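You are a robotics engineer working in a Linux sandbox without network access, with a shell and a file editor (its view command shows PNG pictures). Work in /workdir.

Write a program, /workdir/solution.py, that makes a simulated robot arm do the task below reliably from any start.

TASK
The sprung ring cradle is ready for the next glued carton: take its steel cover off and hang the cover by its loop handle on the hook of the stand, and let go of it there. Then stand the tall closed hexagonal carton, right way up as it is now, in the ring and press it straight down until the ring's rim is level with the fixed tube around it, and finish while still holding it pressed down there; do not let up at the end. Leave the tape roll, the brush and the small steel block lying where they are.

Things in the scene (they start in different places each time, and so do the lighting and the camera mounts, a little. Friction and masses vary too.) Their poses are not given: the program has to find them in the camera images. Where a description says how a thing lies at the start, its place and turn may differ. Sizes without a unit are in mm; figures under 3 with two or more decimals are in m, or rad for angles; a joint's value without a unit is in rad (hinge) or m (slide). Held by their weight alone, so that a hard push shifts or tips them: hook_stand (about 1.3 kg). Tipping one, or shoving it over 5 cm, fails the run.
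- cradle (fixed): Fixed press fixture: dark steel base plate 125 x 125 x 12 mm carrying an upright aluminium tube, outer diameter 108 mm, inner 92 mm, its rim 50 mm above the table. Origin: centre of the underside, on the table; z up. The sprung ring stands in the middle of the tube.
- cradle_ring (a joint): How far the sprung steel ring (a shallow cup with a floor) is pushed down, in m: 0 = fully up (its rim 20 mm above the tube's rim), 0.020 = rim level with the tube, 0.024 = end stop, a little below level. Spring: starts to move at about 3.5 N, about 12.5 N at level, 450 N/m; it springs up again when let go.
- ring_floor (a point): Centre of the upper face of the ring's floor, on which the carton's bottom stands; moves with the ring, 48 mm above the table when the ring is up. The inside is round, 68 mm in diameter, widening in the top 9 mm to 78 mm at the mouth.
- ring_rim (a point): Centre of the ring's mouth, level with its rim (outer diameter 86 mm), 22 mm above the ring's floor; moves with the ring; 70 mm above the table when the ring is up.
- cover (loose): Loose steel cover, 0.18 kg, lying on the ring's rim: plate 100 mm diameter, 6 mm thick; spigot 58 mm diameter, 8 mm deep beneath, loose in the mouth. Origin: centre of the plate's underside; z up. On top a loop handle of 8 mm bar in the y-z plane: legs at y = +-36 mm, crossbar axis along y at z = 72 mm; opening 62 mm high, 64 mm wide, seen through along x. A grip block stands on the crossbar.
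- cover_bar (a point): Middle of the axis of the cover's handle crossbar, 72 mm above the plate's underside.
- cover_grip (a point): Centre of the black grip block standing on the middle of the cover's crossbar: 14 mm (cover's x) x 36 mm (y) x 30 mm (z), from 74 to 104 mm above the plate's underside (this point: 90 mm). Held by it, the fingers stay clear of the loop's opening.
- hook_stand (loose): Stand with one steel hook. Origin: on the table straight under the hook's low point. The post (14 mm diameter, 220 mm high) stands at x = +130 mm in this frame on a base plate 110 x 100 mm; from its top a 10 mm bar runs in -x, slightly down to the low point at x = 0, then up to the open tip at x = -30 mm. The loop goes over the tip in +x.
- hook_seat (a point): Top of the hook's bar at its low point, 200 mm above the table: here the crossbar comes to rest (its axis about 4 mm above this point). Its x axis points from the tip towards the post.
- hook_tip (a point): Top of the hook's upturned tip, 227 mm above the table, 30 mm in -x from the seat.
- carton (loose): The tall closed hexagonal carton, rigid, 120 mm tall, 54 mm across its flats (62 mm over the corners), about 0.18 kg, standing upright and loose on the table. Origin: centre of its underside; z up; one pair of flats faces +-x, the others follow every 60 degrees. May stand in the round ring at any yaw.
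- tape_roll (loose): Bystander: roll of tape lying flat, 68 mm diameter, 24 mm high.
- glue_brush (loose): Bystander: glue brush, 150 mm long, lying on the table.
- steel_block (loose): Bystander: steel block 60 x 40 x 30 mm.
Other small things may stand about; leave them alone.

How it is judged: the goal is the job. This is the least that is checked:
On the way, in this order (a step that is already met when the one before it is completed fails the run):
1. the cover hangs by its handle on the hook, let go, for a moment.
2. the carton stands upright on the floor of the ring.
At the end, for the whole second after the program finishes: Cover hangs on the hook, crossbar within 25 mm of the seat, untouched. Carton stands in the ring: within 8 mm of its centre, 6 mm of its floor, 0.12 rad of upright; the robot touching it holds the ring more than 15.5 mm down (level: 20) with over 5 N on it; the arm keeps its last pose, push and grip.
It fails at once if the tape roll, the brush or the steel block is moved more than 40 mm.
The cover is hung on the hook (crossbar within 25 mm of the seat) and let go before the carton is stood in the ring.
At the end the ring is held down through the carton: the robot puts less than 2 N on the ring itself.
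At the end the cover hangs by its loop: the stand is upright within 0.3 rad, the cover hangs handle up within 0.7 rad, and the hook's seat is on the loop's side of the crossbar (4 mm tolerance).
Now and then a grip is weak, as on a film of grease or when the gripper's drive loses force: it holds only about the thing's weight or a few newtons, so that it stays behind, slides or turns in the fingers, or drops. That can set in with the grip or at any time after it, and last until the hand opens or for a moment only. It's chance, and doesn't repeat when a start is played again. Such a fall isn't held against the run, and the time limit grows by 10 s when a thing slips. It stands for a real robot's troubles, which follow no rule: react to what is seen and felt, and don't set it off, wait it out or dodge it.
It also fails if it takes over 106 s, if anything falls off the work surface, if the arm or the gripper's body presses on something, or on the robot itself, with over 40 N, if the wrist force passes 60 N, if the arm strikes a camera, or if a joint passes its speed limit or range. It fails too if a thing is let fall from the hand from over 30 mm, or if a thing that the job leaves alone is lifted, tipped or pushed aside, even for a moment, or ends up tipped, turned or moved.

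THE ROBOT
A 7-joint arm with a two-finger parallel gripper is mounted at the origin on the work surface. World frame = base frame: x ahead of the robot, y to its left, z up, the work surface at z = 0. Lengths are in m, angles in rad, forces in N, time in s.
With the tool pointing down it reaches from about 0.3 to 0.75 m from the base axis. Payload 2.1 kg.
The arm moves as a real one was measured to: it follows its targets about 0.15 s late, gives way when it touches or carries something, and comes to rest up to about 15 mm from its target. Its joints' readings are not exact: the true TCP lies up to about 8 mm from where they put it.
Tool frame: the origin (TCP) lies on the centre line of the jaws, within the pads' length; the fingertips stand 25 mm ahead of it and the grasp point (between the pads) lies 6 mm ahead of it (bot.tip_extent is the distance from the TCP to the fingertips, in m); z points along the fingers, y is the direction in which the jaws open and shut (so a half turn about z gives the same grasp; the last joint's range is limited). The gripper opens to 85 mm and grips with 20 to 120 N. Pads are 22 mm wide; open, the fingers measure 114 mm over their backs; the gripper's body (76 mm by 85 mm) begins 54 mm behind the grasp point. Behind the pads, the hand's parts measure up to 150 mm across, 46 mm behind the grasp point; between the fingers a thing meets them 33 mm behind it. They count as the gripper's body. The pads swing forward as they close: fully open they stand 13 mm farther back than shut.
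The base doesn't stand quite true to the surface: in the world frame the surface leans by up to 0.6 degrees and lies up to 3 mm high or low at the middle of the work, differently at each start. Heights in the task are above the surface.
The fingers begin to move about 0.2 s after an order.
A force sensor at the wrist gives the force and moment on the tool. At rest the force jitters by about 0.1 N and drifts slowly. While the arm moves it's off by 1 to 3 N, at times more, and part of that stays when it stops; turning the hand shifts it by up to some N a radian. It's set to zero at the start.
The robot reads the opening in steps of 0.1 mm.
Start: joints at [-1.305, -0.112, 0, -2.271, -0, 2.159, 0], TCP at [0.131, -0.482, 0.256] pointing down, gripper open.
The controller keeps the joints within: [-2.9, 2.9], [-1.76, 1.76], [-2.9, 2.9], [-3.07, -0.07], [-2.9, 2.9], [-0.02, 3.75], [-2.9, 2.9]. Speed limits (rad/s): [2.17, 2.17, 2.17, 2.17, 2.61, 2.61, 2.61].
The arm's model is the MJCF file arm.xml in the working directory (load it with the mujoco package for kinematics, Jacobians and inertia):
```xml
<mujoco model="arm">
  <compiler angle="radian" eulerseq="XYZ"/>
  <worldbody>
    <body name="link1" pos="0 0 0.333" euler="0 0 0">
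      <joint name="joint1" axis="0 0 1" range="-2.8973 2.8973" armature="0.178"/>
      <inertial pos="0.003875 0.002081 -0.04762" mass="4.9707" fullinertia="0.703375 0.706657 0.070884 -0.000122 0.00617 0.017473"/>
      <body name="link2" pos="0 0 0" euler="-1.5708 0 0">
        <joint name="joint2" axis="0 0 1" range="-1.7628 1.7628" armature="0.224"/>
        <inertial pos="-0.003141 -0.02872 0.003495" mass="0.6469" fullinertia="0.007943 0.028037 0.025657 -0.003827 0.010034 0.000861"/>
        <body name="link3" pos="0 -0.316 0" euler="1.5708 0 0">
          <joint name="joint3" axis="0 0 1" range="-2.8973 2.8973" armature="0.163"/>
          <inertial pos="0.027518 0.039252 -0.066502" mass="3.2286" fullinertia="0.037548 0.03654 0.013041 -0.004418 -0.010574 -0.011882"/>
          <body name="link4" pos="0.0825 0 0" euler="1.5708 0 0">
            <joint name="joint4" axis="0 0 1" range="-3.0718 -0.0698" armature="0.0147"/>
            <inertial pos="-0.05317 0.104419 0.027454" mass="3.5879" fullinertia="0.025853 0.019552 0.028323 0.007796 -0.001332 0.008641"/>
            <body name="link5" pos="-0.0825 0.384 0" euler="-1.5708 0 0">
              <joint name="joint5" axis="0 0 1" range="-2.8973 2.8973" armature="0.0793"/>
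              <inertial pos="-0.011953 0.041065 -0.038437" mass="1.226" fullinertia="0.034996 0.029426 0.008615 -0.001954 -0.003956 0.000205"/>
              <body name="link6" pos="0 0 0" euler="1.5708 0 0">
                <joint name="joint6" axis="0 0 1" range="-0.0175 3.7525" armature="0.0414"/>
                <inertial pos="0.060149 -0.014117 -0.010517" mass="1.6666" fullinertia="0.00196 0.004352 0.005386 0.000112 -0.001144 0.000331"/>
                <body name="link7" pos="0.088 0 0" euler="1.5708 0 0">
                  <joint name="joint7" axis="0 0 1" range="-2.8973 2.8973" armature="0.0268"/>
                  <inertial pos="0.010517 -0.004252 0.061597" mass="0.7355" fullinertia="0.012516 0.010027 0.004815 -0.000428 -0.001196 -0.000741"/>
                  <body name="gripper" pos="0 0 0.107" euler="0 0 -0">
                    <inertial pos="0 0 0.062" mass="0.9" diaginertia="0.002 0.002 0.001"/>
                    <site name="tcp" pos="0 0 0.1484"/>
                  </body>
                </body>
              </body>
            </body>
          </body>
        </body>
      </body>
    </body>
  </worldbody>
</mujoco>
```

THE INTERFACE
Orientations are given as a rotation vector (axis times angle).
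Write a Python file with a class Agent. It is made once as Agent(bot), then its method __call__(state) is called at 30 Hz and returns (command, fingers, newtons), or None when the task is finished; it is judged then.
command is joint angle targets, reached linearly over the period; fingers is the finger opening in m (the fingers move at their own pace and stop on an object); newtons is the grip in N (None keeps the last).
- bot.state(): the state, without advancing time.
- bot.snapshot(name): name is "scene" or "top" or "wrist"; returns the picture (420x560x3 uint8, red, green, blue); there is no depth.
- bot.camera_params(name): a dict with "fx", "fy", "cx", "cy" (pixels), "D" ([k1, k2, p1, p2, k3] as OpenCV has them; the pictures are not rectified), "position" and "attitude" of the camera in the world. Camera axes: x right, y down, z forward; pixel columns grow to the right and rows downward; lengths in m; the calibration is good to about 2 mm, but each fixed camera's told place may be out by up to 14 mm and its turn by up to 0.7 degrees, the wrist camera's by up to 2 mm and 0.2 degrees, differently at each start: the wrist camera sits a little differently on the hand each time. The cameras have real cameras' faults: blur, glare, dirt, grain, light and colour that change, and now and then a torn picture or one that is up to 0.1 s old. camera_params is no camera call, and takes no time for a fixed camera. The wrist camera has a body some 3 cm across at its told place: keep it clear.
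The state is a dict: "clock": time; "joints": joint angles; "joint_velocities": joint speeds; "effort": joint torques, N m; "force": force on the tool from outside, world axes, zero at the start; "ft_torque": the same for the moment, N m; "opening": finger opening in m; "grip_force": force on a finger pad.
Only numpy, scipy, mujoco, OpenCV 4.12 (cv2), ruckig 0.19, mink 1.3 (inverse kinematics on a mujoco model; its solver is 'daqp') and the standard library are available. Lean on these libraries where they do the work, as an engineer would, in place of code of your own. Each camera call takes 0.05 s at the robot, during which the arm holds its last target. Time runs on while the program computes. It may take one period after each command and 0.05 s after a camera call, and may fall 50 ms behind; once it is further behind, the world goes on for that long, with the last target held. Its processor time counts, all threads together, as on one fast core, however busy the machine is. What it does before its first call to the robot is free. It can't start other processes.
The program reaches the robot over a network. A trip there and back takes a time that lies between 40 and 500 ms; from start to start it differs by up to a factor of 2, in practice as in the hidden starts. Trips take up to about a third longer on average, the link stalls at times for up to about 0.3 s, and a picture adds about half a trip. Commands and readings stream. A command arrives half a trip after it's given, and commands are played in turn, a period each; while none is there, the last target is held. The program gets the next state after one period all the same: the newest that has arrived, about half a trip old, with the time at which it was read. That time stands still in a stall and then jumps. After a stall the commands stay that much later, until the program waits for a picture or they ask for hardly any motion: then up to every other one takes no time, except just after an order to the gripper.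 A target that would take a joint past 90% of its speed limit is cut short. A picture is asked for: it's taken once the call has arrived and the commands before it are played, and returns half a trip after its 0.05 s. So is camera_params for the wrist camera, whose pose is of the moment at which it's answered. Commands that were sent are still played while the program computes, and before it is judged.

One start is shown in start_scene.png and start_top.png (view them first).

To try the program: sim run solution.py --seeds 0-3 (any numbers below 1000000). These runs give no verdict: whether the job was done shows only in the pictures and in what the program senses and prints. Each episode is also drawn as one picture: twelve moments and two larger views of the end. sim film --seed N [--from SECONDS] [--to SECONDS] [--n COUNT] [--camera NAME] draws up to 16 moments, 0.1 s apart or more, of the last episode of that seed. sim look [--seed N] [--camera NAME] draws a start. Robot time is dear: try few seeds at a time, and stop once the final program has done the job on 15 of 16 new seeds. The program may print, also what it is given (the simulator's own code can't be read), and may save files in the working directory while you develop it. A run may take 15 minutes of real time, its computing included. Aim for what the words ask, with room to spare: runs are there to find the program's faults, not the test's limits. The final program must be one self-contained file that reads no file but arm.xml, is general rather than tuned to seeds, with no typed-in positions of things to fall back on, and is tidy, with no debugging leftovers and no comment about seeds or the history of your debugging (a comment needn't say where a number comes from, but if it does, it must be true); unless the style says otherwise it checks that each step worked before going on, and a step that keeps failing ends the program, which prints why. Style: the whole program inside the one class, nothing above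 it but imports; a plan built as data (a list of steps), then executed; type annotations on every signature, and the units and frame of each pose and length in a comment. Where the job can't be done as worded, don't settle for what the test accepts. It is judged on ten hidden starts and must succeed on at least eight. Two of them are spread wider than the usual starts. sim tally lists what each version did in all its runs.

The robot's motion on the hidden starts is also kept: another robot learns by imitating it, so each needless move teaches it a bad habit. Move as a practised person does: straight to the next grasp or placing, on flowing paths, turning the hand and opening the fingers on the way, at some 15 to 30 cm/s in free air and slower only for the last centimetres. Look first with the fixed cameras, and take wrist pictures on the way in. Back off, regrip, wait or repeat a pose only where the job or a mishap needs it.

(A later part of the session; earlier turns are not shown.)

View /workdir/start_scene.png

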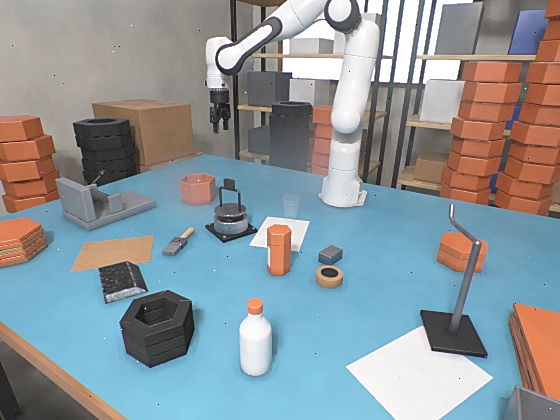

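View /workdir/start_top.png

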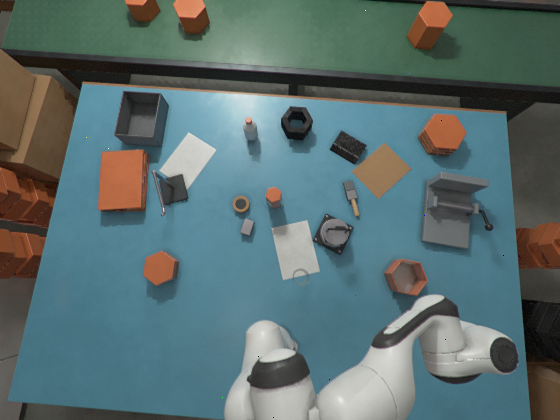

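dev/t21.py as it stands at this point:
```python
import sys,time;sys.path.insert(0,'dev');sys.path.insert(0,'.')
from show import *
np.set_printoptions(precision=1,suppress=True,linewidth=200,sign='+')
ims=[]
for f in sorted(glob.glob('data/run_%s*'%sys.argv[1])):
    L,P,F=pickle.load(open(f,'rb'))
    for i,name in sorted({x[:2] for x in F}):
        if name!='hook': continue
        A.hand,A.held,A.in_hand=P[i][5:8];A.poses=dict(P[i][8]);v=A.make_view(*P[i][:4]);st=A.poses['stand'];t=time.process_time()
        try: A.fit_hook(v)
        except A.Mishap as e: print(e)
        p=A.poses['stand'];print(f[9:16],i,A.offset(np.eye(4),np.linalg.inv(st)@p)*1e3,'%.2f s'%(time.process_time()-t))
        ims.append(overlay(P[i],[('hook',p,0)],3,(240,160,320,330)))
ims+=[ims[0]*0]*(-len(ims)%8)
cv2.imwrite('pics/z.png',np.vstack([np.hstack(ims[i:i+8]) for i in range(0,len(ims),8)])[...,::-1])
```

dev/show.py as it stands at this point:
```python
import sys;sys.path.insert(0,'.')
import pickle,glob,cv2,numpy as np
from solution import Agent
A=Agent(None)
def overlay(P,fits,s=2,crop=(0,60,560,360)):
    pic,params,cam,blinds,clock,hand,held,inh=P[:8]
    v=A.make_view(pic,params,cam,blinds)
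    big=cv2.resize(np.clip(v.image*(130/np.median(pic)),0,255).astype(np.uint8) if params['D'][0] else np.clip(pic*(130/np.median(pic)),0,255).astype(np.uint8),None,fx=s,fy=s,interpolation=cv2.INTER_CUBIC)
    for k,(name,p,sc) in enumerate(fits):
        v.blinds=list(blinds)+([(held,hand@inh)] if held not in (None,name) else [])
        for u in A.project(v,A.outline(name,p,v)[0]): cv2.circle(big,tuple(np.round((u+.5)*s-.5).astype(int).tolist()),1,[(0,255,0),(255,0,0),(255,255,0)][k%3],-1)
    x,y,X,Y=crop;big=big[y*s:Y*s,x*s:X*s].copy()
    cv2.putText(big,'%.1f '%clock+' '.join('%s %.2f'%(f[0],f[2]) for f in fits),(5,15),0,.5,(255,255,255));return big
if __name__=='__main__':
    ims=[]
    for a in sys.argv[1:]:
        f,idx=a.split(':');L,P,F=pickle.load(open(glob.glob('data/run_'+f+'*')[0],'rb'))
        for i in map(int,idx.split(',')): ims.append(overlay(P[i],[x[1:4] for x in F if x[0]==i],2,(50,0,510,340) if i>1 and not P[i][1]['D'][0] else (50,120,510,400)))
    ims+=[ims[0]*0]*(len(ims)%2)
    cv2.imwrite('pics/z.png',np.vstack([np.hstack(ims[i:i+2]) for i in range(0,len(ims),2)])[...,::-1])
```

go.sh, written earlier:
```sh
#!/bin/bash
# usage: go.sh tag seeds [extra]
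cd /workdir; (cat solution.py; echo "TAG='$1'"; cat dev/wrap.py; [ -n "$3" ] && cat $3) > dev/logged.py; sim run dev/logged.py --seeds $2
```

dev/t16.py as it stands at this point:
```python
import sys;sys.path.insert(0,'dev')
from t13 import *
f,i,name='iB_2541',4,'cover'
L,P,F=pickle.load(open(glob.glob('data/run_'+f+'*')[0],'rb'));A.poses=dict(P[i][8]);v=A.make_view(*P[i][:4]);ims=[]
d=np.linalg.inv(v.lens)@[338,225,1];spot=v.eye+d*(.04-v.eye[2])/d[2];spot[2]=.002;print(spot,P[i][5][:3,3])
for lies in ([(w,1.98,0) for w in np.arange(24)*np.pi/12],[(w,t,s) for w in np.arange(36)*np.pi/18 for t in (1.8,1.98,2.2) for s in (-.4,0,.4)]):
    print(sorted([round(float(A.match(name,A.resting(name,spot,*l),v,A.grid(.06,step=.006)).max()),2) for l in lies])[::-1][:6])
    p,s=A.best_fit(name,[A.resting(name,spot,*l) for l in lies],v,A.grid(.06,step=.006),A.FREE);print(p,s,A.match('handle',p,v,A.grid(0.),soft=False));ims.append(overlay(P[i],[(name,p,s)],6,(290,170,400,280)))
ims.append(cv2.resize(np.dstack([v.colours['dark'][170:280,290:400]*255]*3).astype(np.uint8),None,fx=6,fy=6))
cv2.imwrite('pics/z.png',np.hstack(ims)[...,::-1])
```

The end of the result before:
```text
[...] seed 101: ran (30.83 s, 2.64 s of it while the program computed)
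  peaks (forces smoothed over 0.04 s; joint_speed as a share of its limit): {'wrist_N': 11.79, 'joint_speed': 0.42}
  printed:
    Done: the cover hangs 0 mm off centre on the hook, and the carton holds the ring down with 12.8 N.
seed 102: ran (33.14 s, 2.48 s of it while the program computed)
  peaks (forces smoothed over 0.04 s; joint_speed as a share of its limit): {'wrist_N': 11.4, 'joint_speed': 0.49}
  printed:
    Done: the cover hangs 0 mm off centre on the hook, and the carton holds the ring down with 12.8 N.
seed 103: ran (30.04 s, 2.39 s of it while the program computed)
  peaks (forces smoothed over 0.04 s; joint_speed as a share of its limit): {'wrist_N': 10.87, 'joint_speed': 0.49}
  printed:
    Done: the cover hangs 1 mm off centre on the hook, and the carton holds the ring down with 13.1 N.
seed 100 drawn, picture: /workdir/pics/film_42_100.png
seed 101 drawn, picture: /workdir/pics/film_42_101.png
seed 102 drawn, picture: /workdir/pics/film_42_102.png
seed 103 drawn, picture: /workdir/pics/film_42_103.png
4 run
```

```bash
cd /workdir && cat > dev/ends.py <<'E'
import sys,glob,cv2,numpy as np,os
rows=[]
for s in sys.argv[1:]:
    im=cv2.imread(max(glob.glob('pics/film_*_%s.png'%s),key=os.path.getmtime))
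    r=np.hstack([cv2.resize(im[450:675,900:1200],(600,450),interpolation=cv2.INTER_CUBIC),im[675:1125]]);cv2.putText(r,s,(520,30),0,1,(0,0,255),2);rows.append(r)
cv2.imwrite('pics/z.png',np.vstack(rows))
E
python dev/ends.py 100 101 102 103
```

View /workdir/pics/z.png

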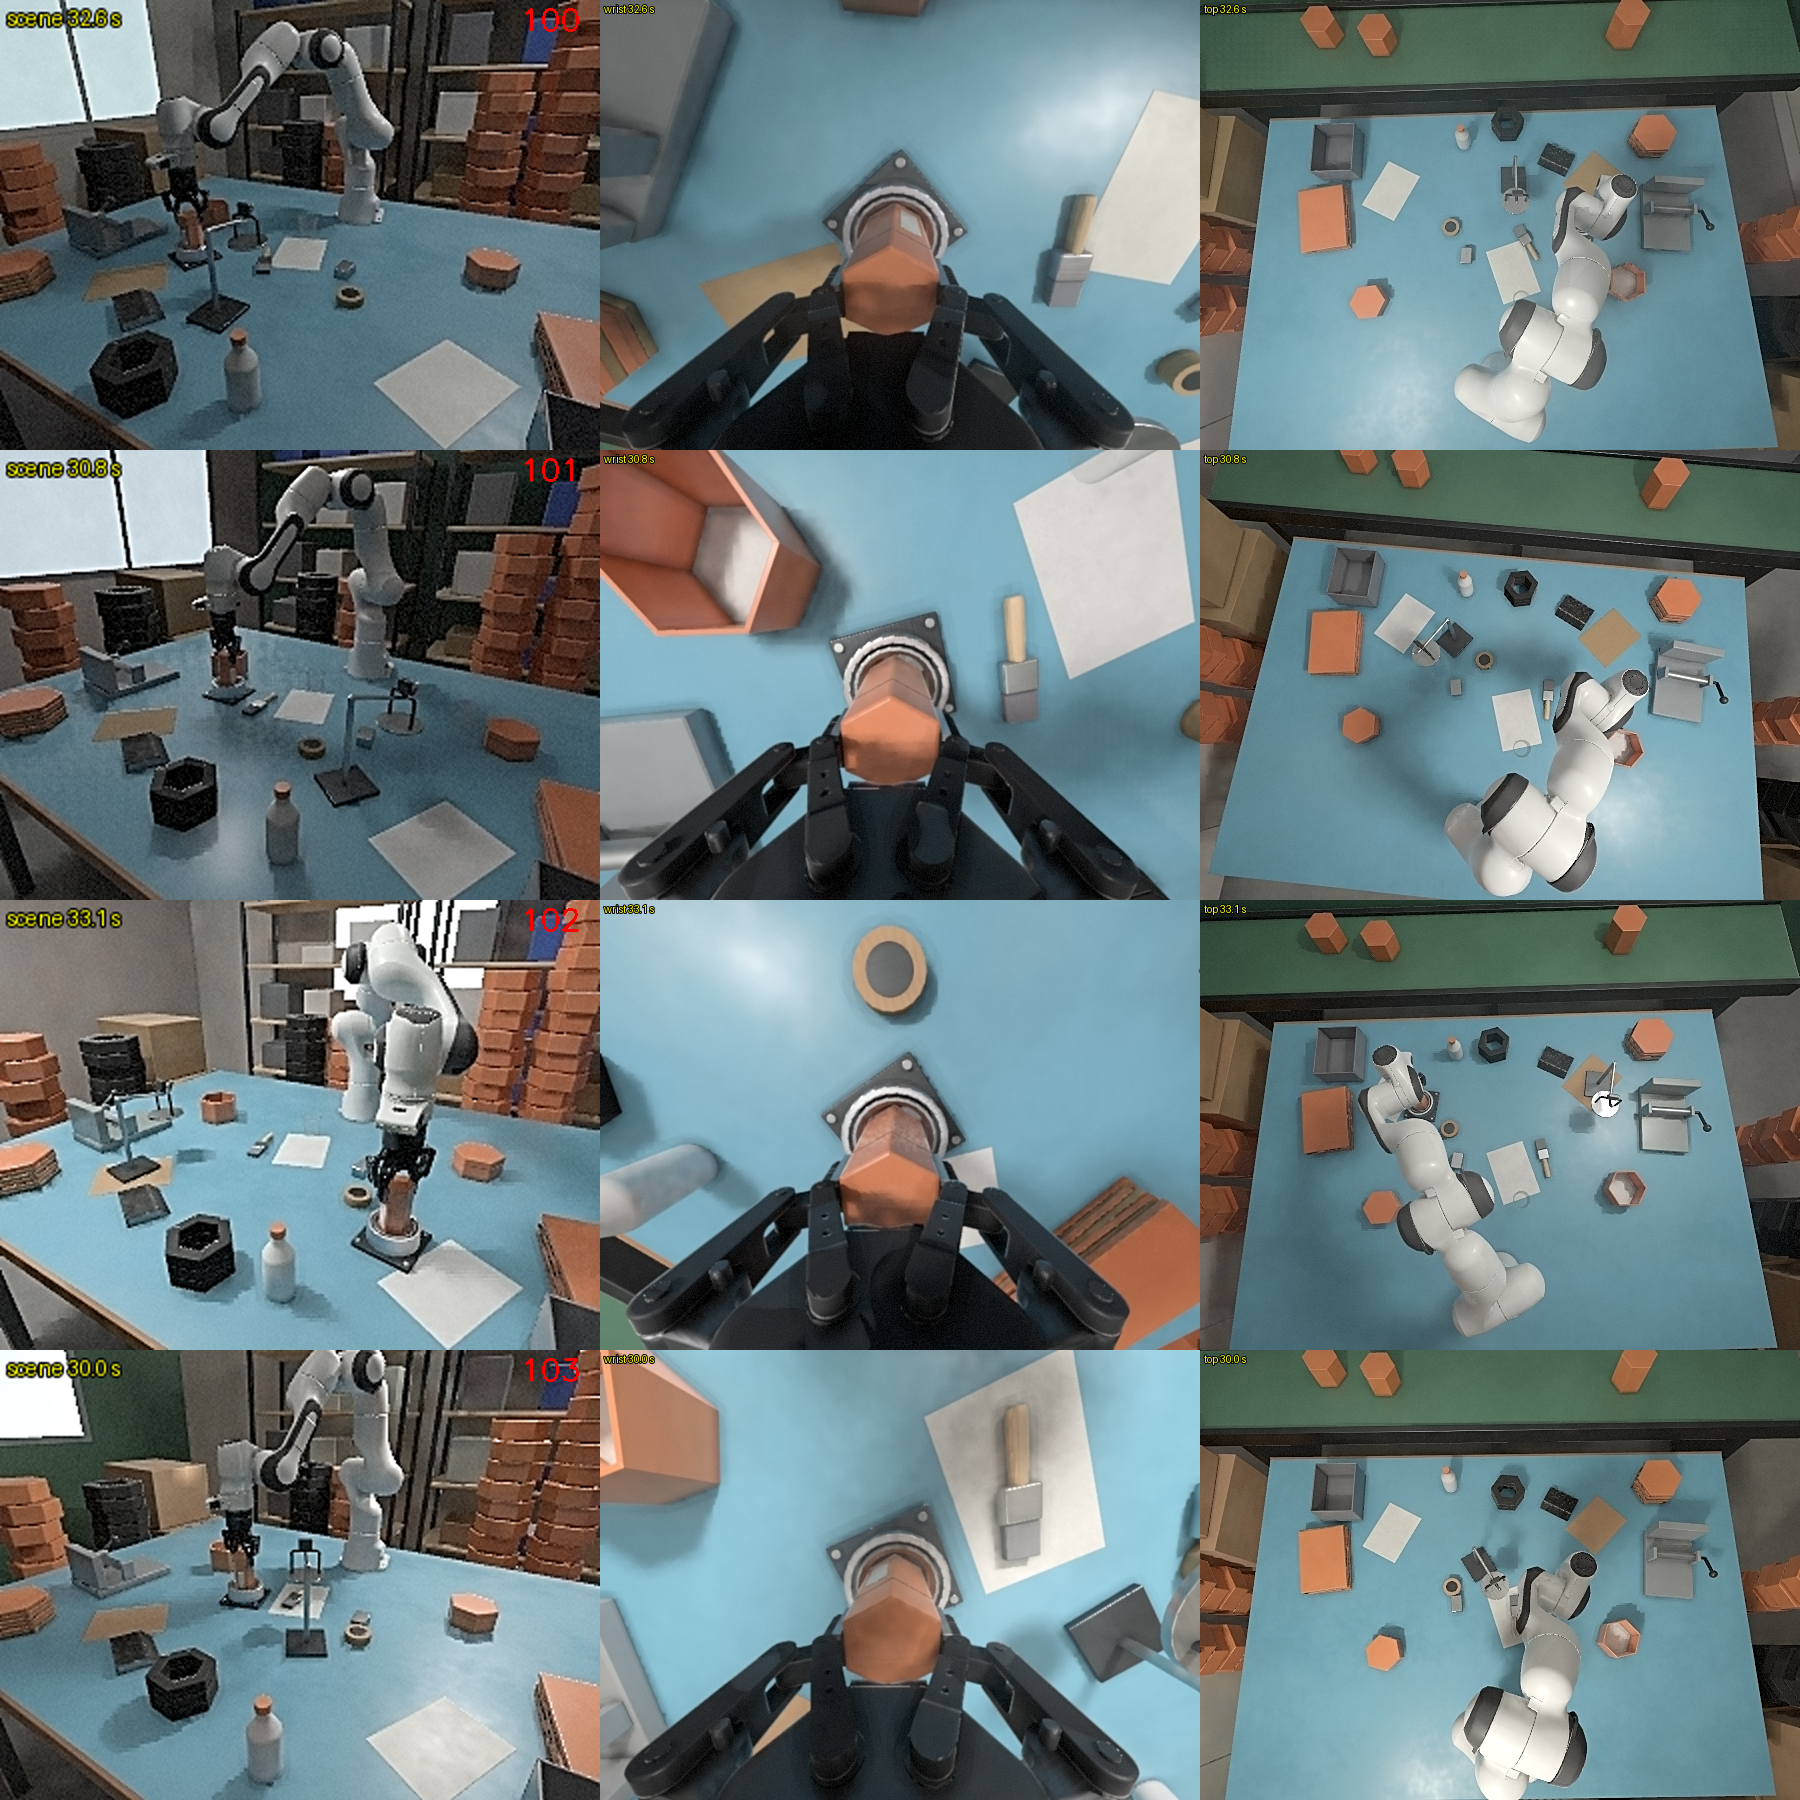

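```bash
cd /workdir && cmp solution.py dev/v2.py && sim tally | tail -3 && sim run solution.py --seeds 104-107 && python dev/ends.py 104 105 106 107
```

View /workdir/pics/z.png

```text
version 17, dev/logged.py: 1 runs, on seeds 7; peak wrist force 36 N, highest fall 0 mm, largest shift of a thing to be left alone 0 mm
version 18, dev/logged.py: 1 runs, on seeds 7; peak wrist force 11 N, highest fall 0 mm, largest shift of a thing to be left alone 0 mm
version 19, solution.py as it stands: 4 runs, on seeds 100-103; peak wrist force 12 N, highest fall 0 mm, largest shift of a thing to be left alone 0 mm
seed 104: ran (29.83 s, 2.38 s of it while the program computed)
  peaks (forces smoothed over 0.04 s; joint_speed as a share of its limit): {'wrist_N': 11.61, 'joint_speed': 0.49}
  printed:
    Done: the cover hangs 1 mm off centre on the hook, and the carton holds the ring down with 13.1 N.
seed 105: ran (31.95 s, 2.25 s of it while the program computed)
  peaks (forces smoothed over 0.04 s; joint_speed as a share of its limit): {'wrist_N': 11.29, 'joint_speed': 0.42}
  printed:
    Done: the cover hangs 2 mm off centre on the hook, and the carton holds the ring down with 12.6 N.
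seed 106: ran (36.84 s, 4.53 s of it while the program computed)
  peaks (forces smoothed over 0.04 s; joint_speed as a share of its limit): {'wrist_N': 11.71, 'joint_speed': 0.35}
  printed:
    18.0 s: could not hang the cover: it hangs askew or off the seat
    Done: the cover hangs 9 mm off centre on the hook, and the carton holds the ring down with 13.0 N.
seed 107: ran (30.36 s, 2.43 s of it while the program computed)
  peaks (forces smoothed over 0.04 s; joint_speed as a share of its limit): {'wrist_N': 11.57, 'joint_speed': 0.33}
  printed:
    Done: the cover hangs 1 mm off centre on the hook, and the carton holds the ring down with 13.1 N.
seed 104 drawn, picture: /workdir/pics/film_46_104.png
seed 105 drawn, picture: /workdir/pics/film_46_105.png
seed 106 drawn, picture: /workdir/pics/film_46_106.png
seed 107 drawn, picture: /workdir/pics/film_46_107.png
4 run
```

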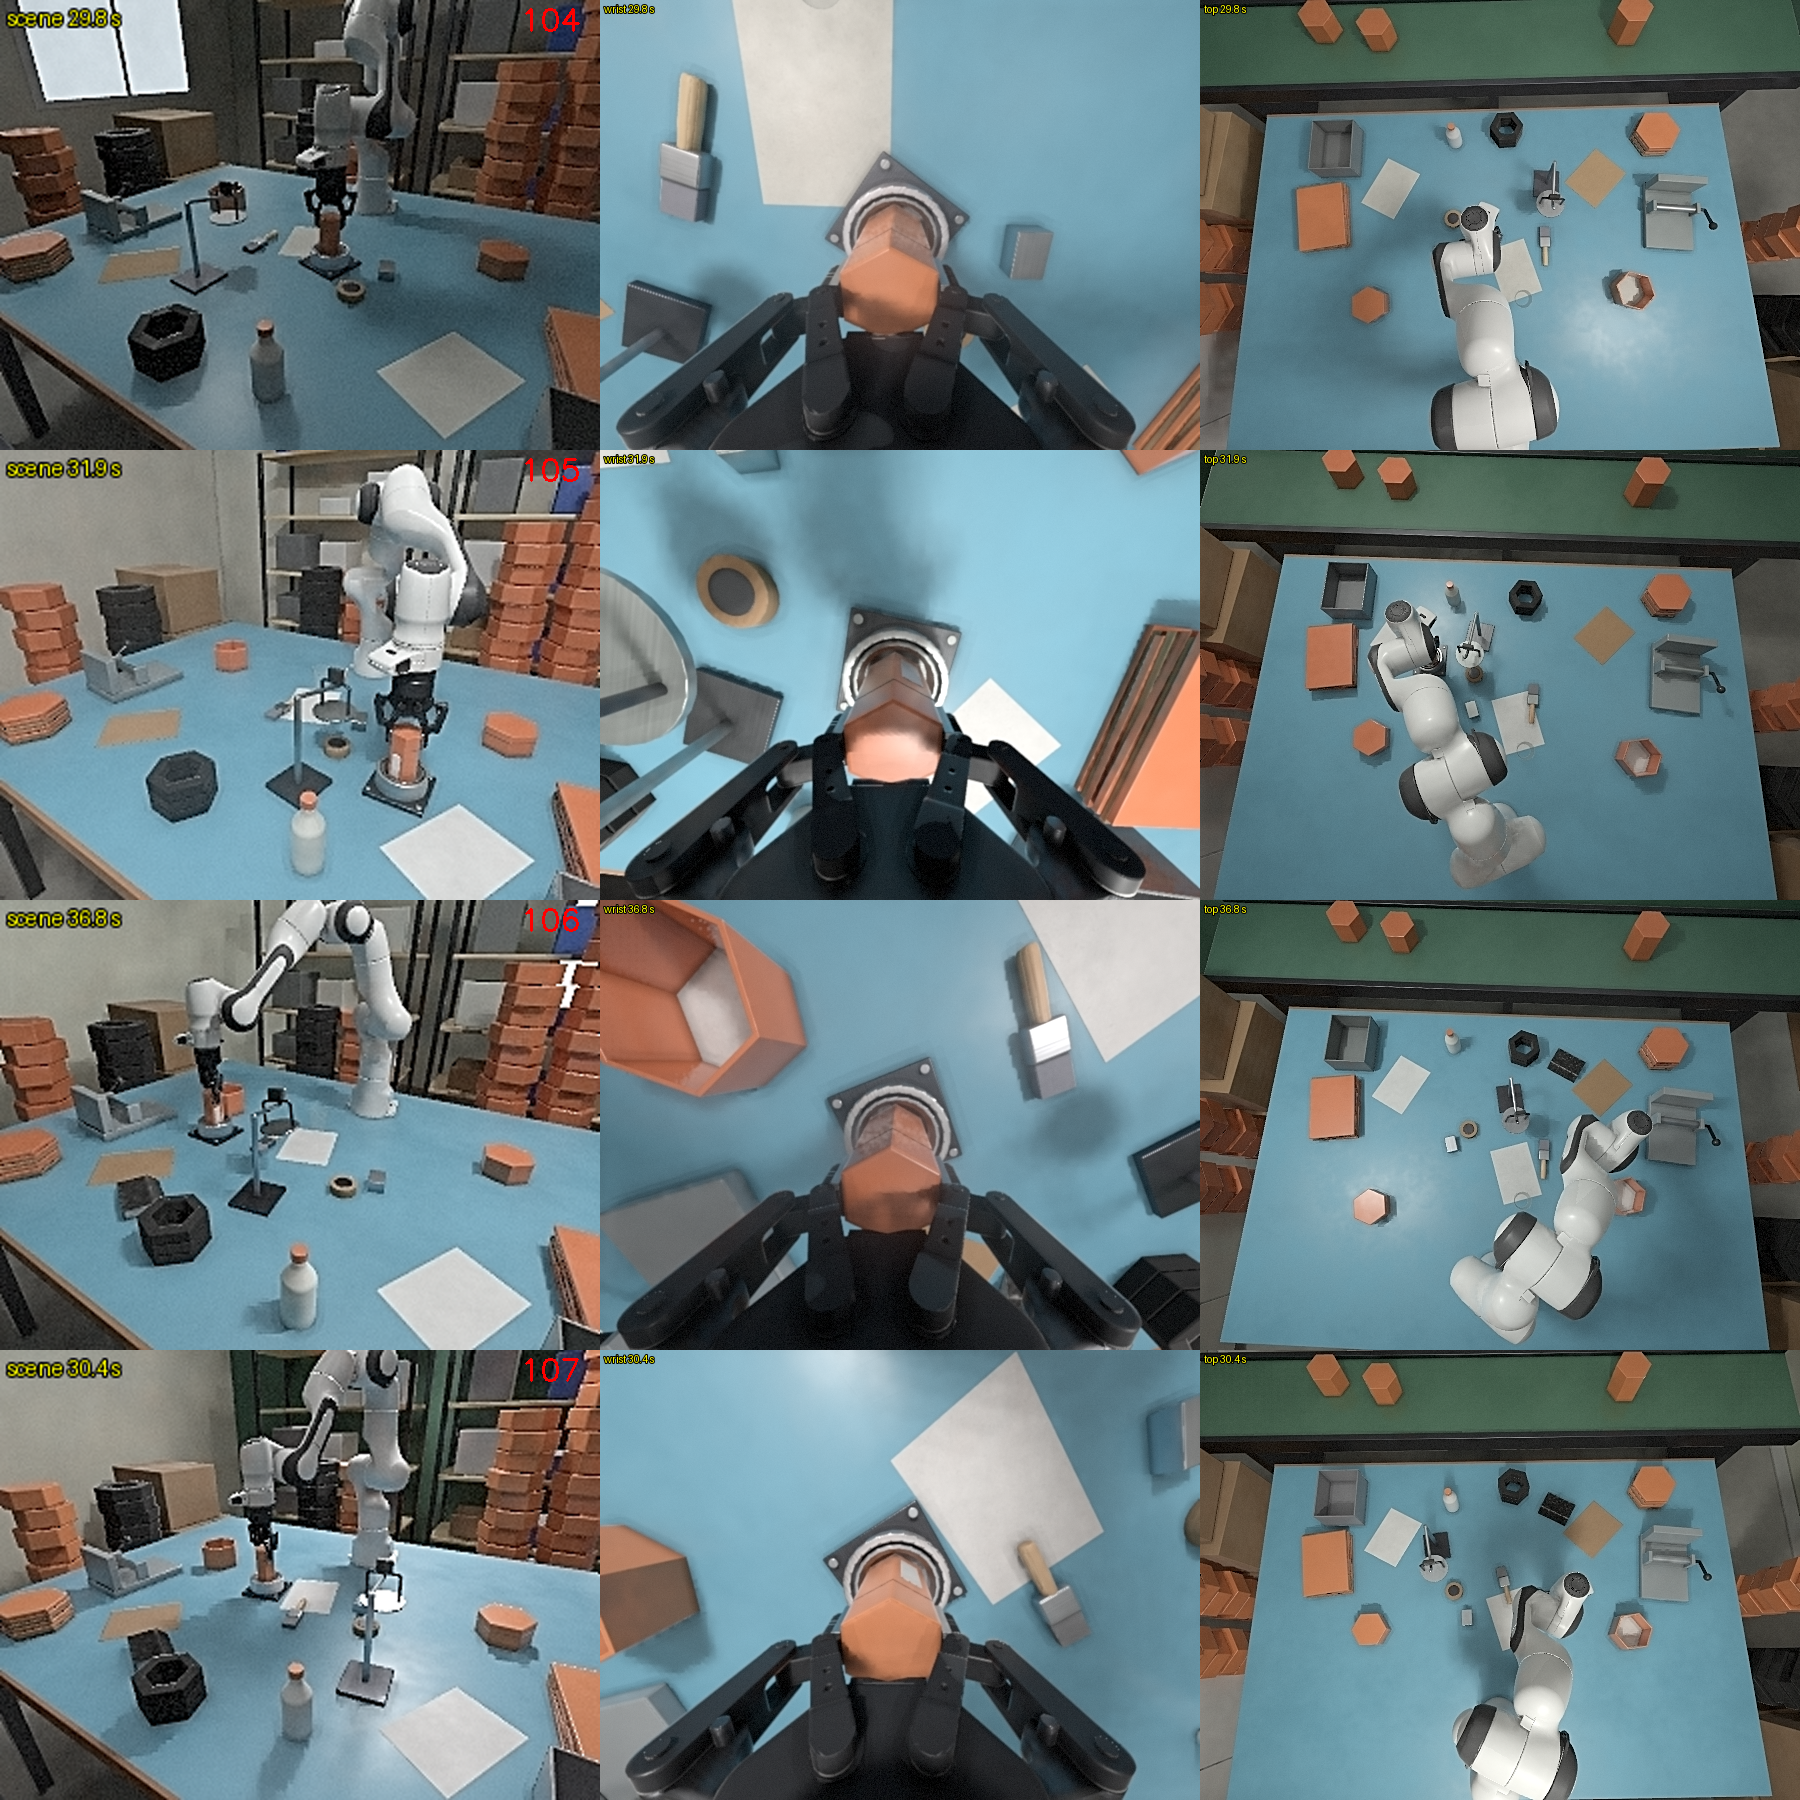

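```bash
cd /workdir && sim film --seed 106 --from 13 --to 24 --n 12 --camera wrist; python - <<'E'
import cv2,glob,os,numpy as np
f=max(glob.glob('pics/part_*_106.png'),key=os.path.getmtime);im=cv2.imread(f);print(im.shape)
h,w=im.shape[0]//3,im.shape[1]//4
t=[cv2.resize(im[r*h+int(.3*h):r*h+int(.9*h),c*w+int(.35*w):c*w+int(.65*w)],(360,540),interpolation=cv2.INTER_CUBIC) for r in range(3) for c in range(4)]
cv2.imwrite('pics/z.png',np.vstack([np.hstack(t[:6]),np.hstack(t[6:])]))
E
```

View /workdir/pics/z.png

```text
picture: /workdir/pics/part_6_106.png
(675, 1200, 3)
```

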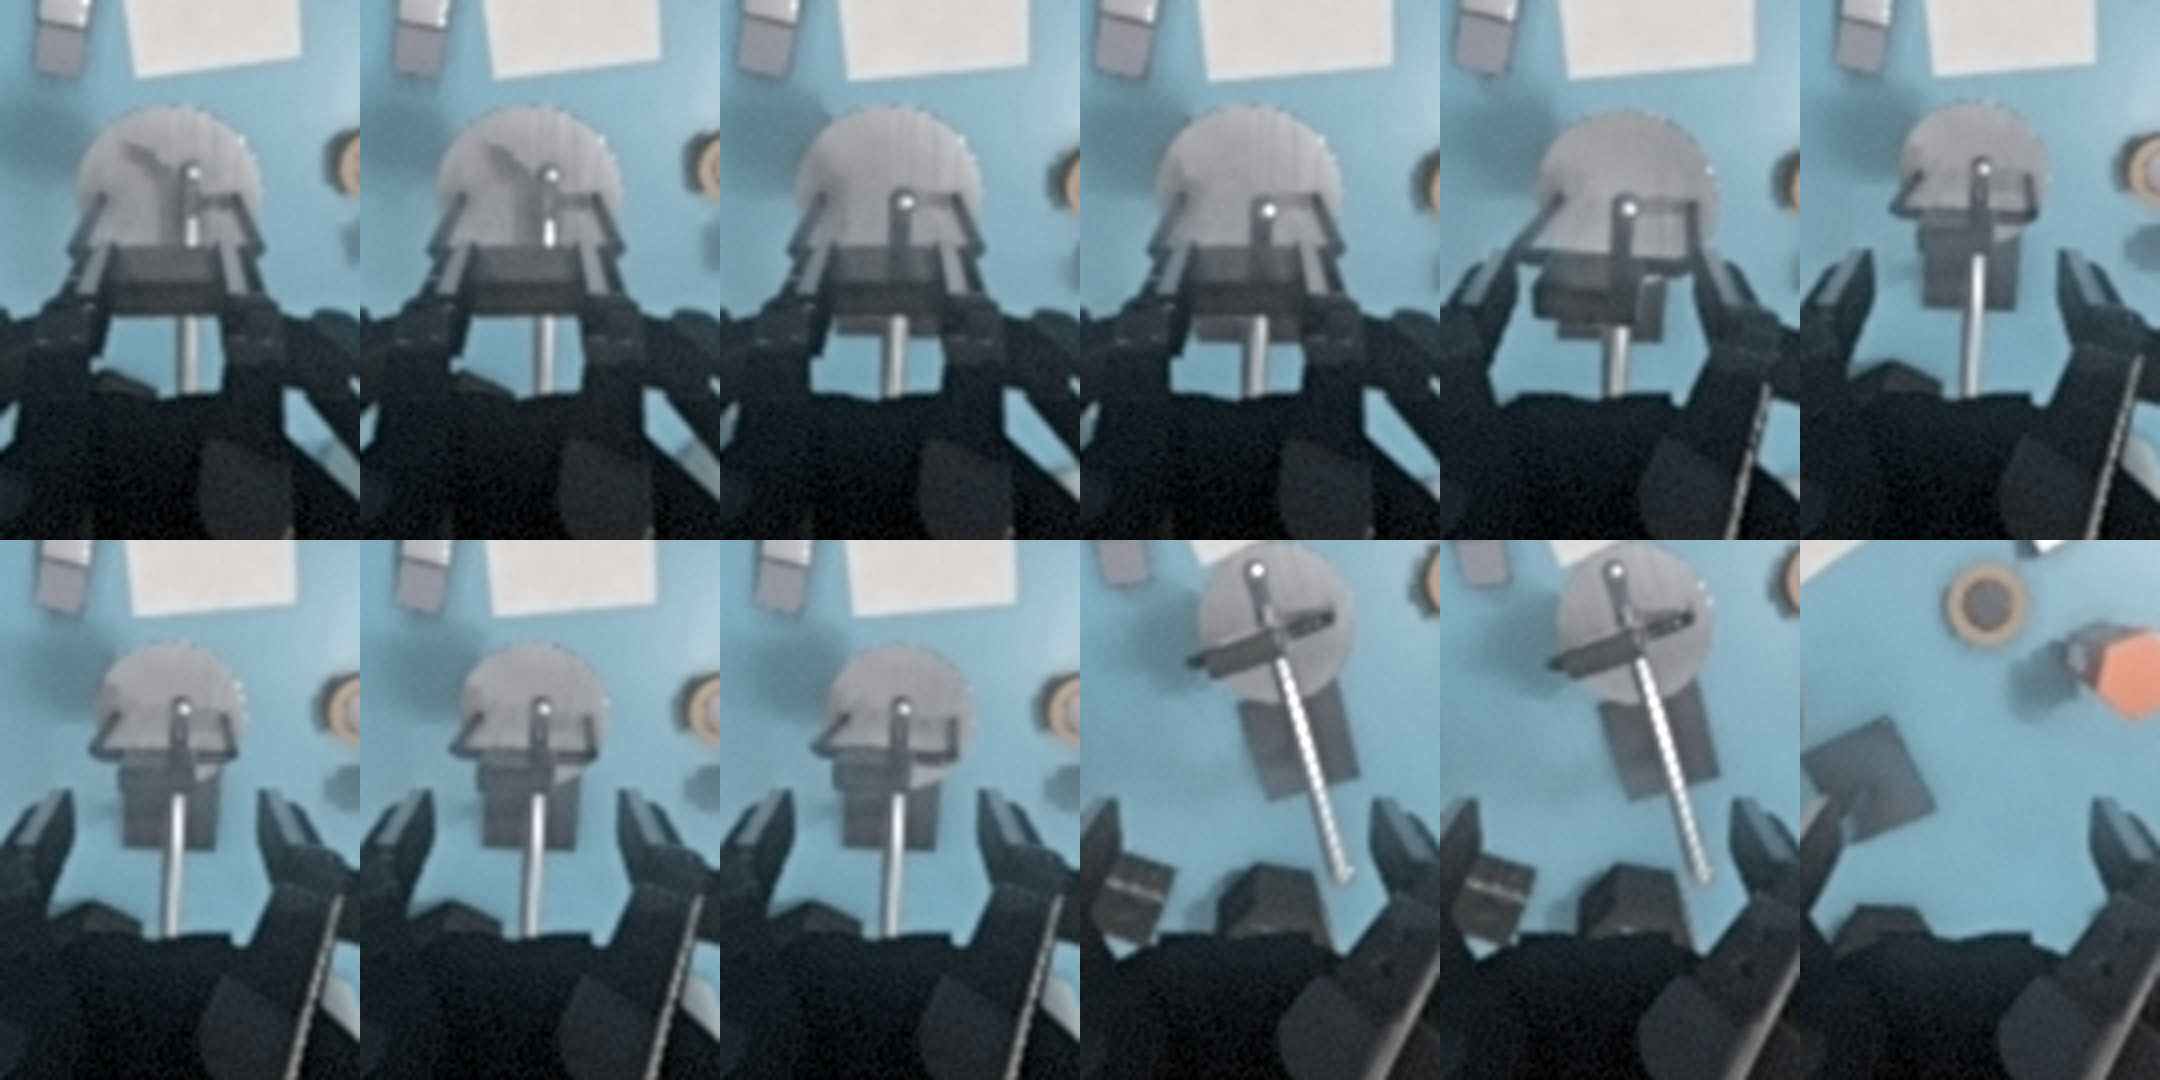

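```bash
cd /workdir && dev/go.sh f 106 && python dev/t21.py f && python dev/show.py f_:3,4
```

View /workdir/pics/z.png

```text
seed 106: ran (32.3 s, 2.4 s of it while the program computed)
  peaks (forces smoothed over 0.04 s; joint_speed as a share of its limit): {'wrist_N': 11.54, 'joint_speed': 0.39}
  printed:
      0.0 #1 cover 0.67 [ -2  -4   0   0   0 880] z 69.8 tilt 0.00
      5.9 #2 covered cradle 0.75 [  5   0   3 -14   6  17] z 3.0 tilt 0.02
      5.9 #2 handle 0.73 [ -1   1  -3  -2   0 -24] z 70.5 tilt 0.00
      #3 in hand [-4  1  3  4 37  2] grip 121
      10.1 #3 stand 0.53 [ -5 -10   7  -5  -6   2] z 10.4 tilt 0.01
      #4 in hand [-2  1  4  4 12  3] grip 121
      #4 hook [  0.    8.8   0.    0.    0.  -12.7] stand z 6.7
      release: bar [ 4.1 -0.5 -0. ] stand z 4.1 push [-0.3 -0.1  1.6]
      17.9 #5 cover 0.62 [  7   0  -1   8   7 -32] z 134.7 tilt 0.01
      #5 hook [ 0.   0.4  0.   0.   0.  29. ] stand z 4.1
      hangs? [ 7.5 -2.8 -1.4]
      20.7 #6 carton 0.86 [  4   5   1  -2 -11 -27] z 4.1 tilt 0.01
      #7 in hand [ 0  1  0 17 10  4] grip 66
      27.3 #7 cradle 0.86 [ -1   1  -2 -15  -1   0] z -0.9 tilt 0.01
    Done: the cover hangs 3 mm off centre on the hook, and the carton holds the ring down with 13.0 N.
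      end: push [ 0.2  0.4 13. ] depth 21.3 lag 17 grip 67
    data/run_f_2396_0285.pkl
seed 106 drawn, picture: /workdir/pics/film_47_106.png
1 run
f_2396_ 4 [ +0.   +8.8  +0.   +0.   +0.  -12.3] 0.12 s
f_2396_ 5 [ +0.   -0.6  +0.   +0.   +0.  +37.9] 0.11 s
```

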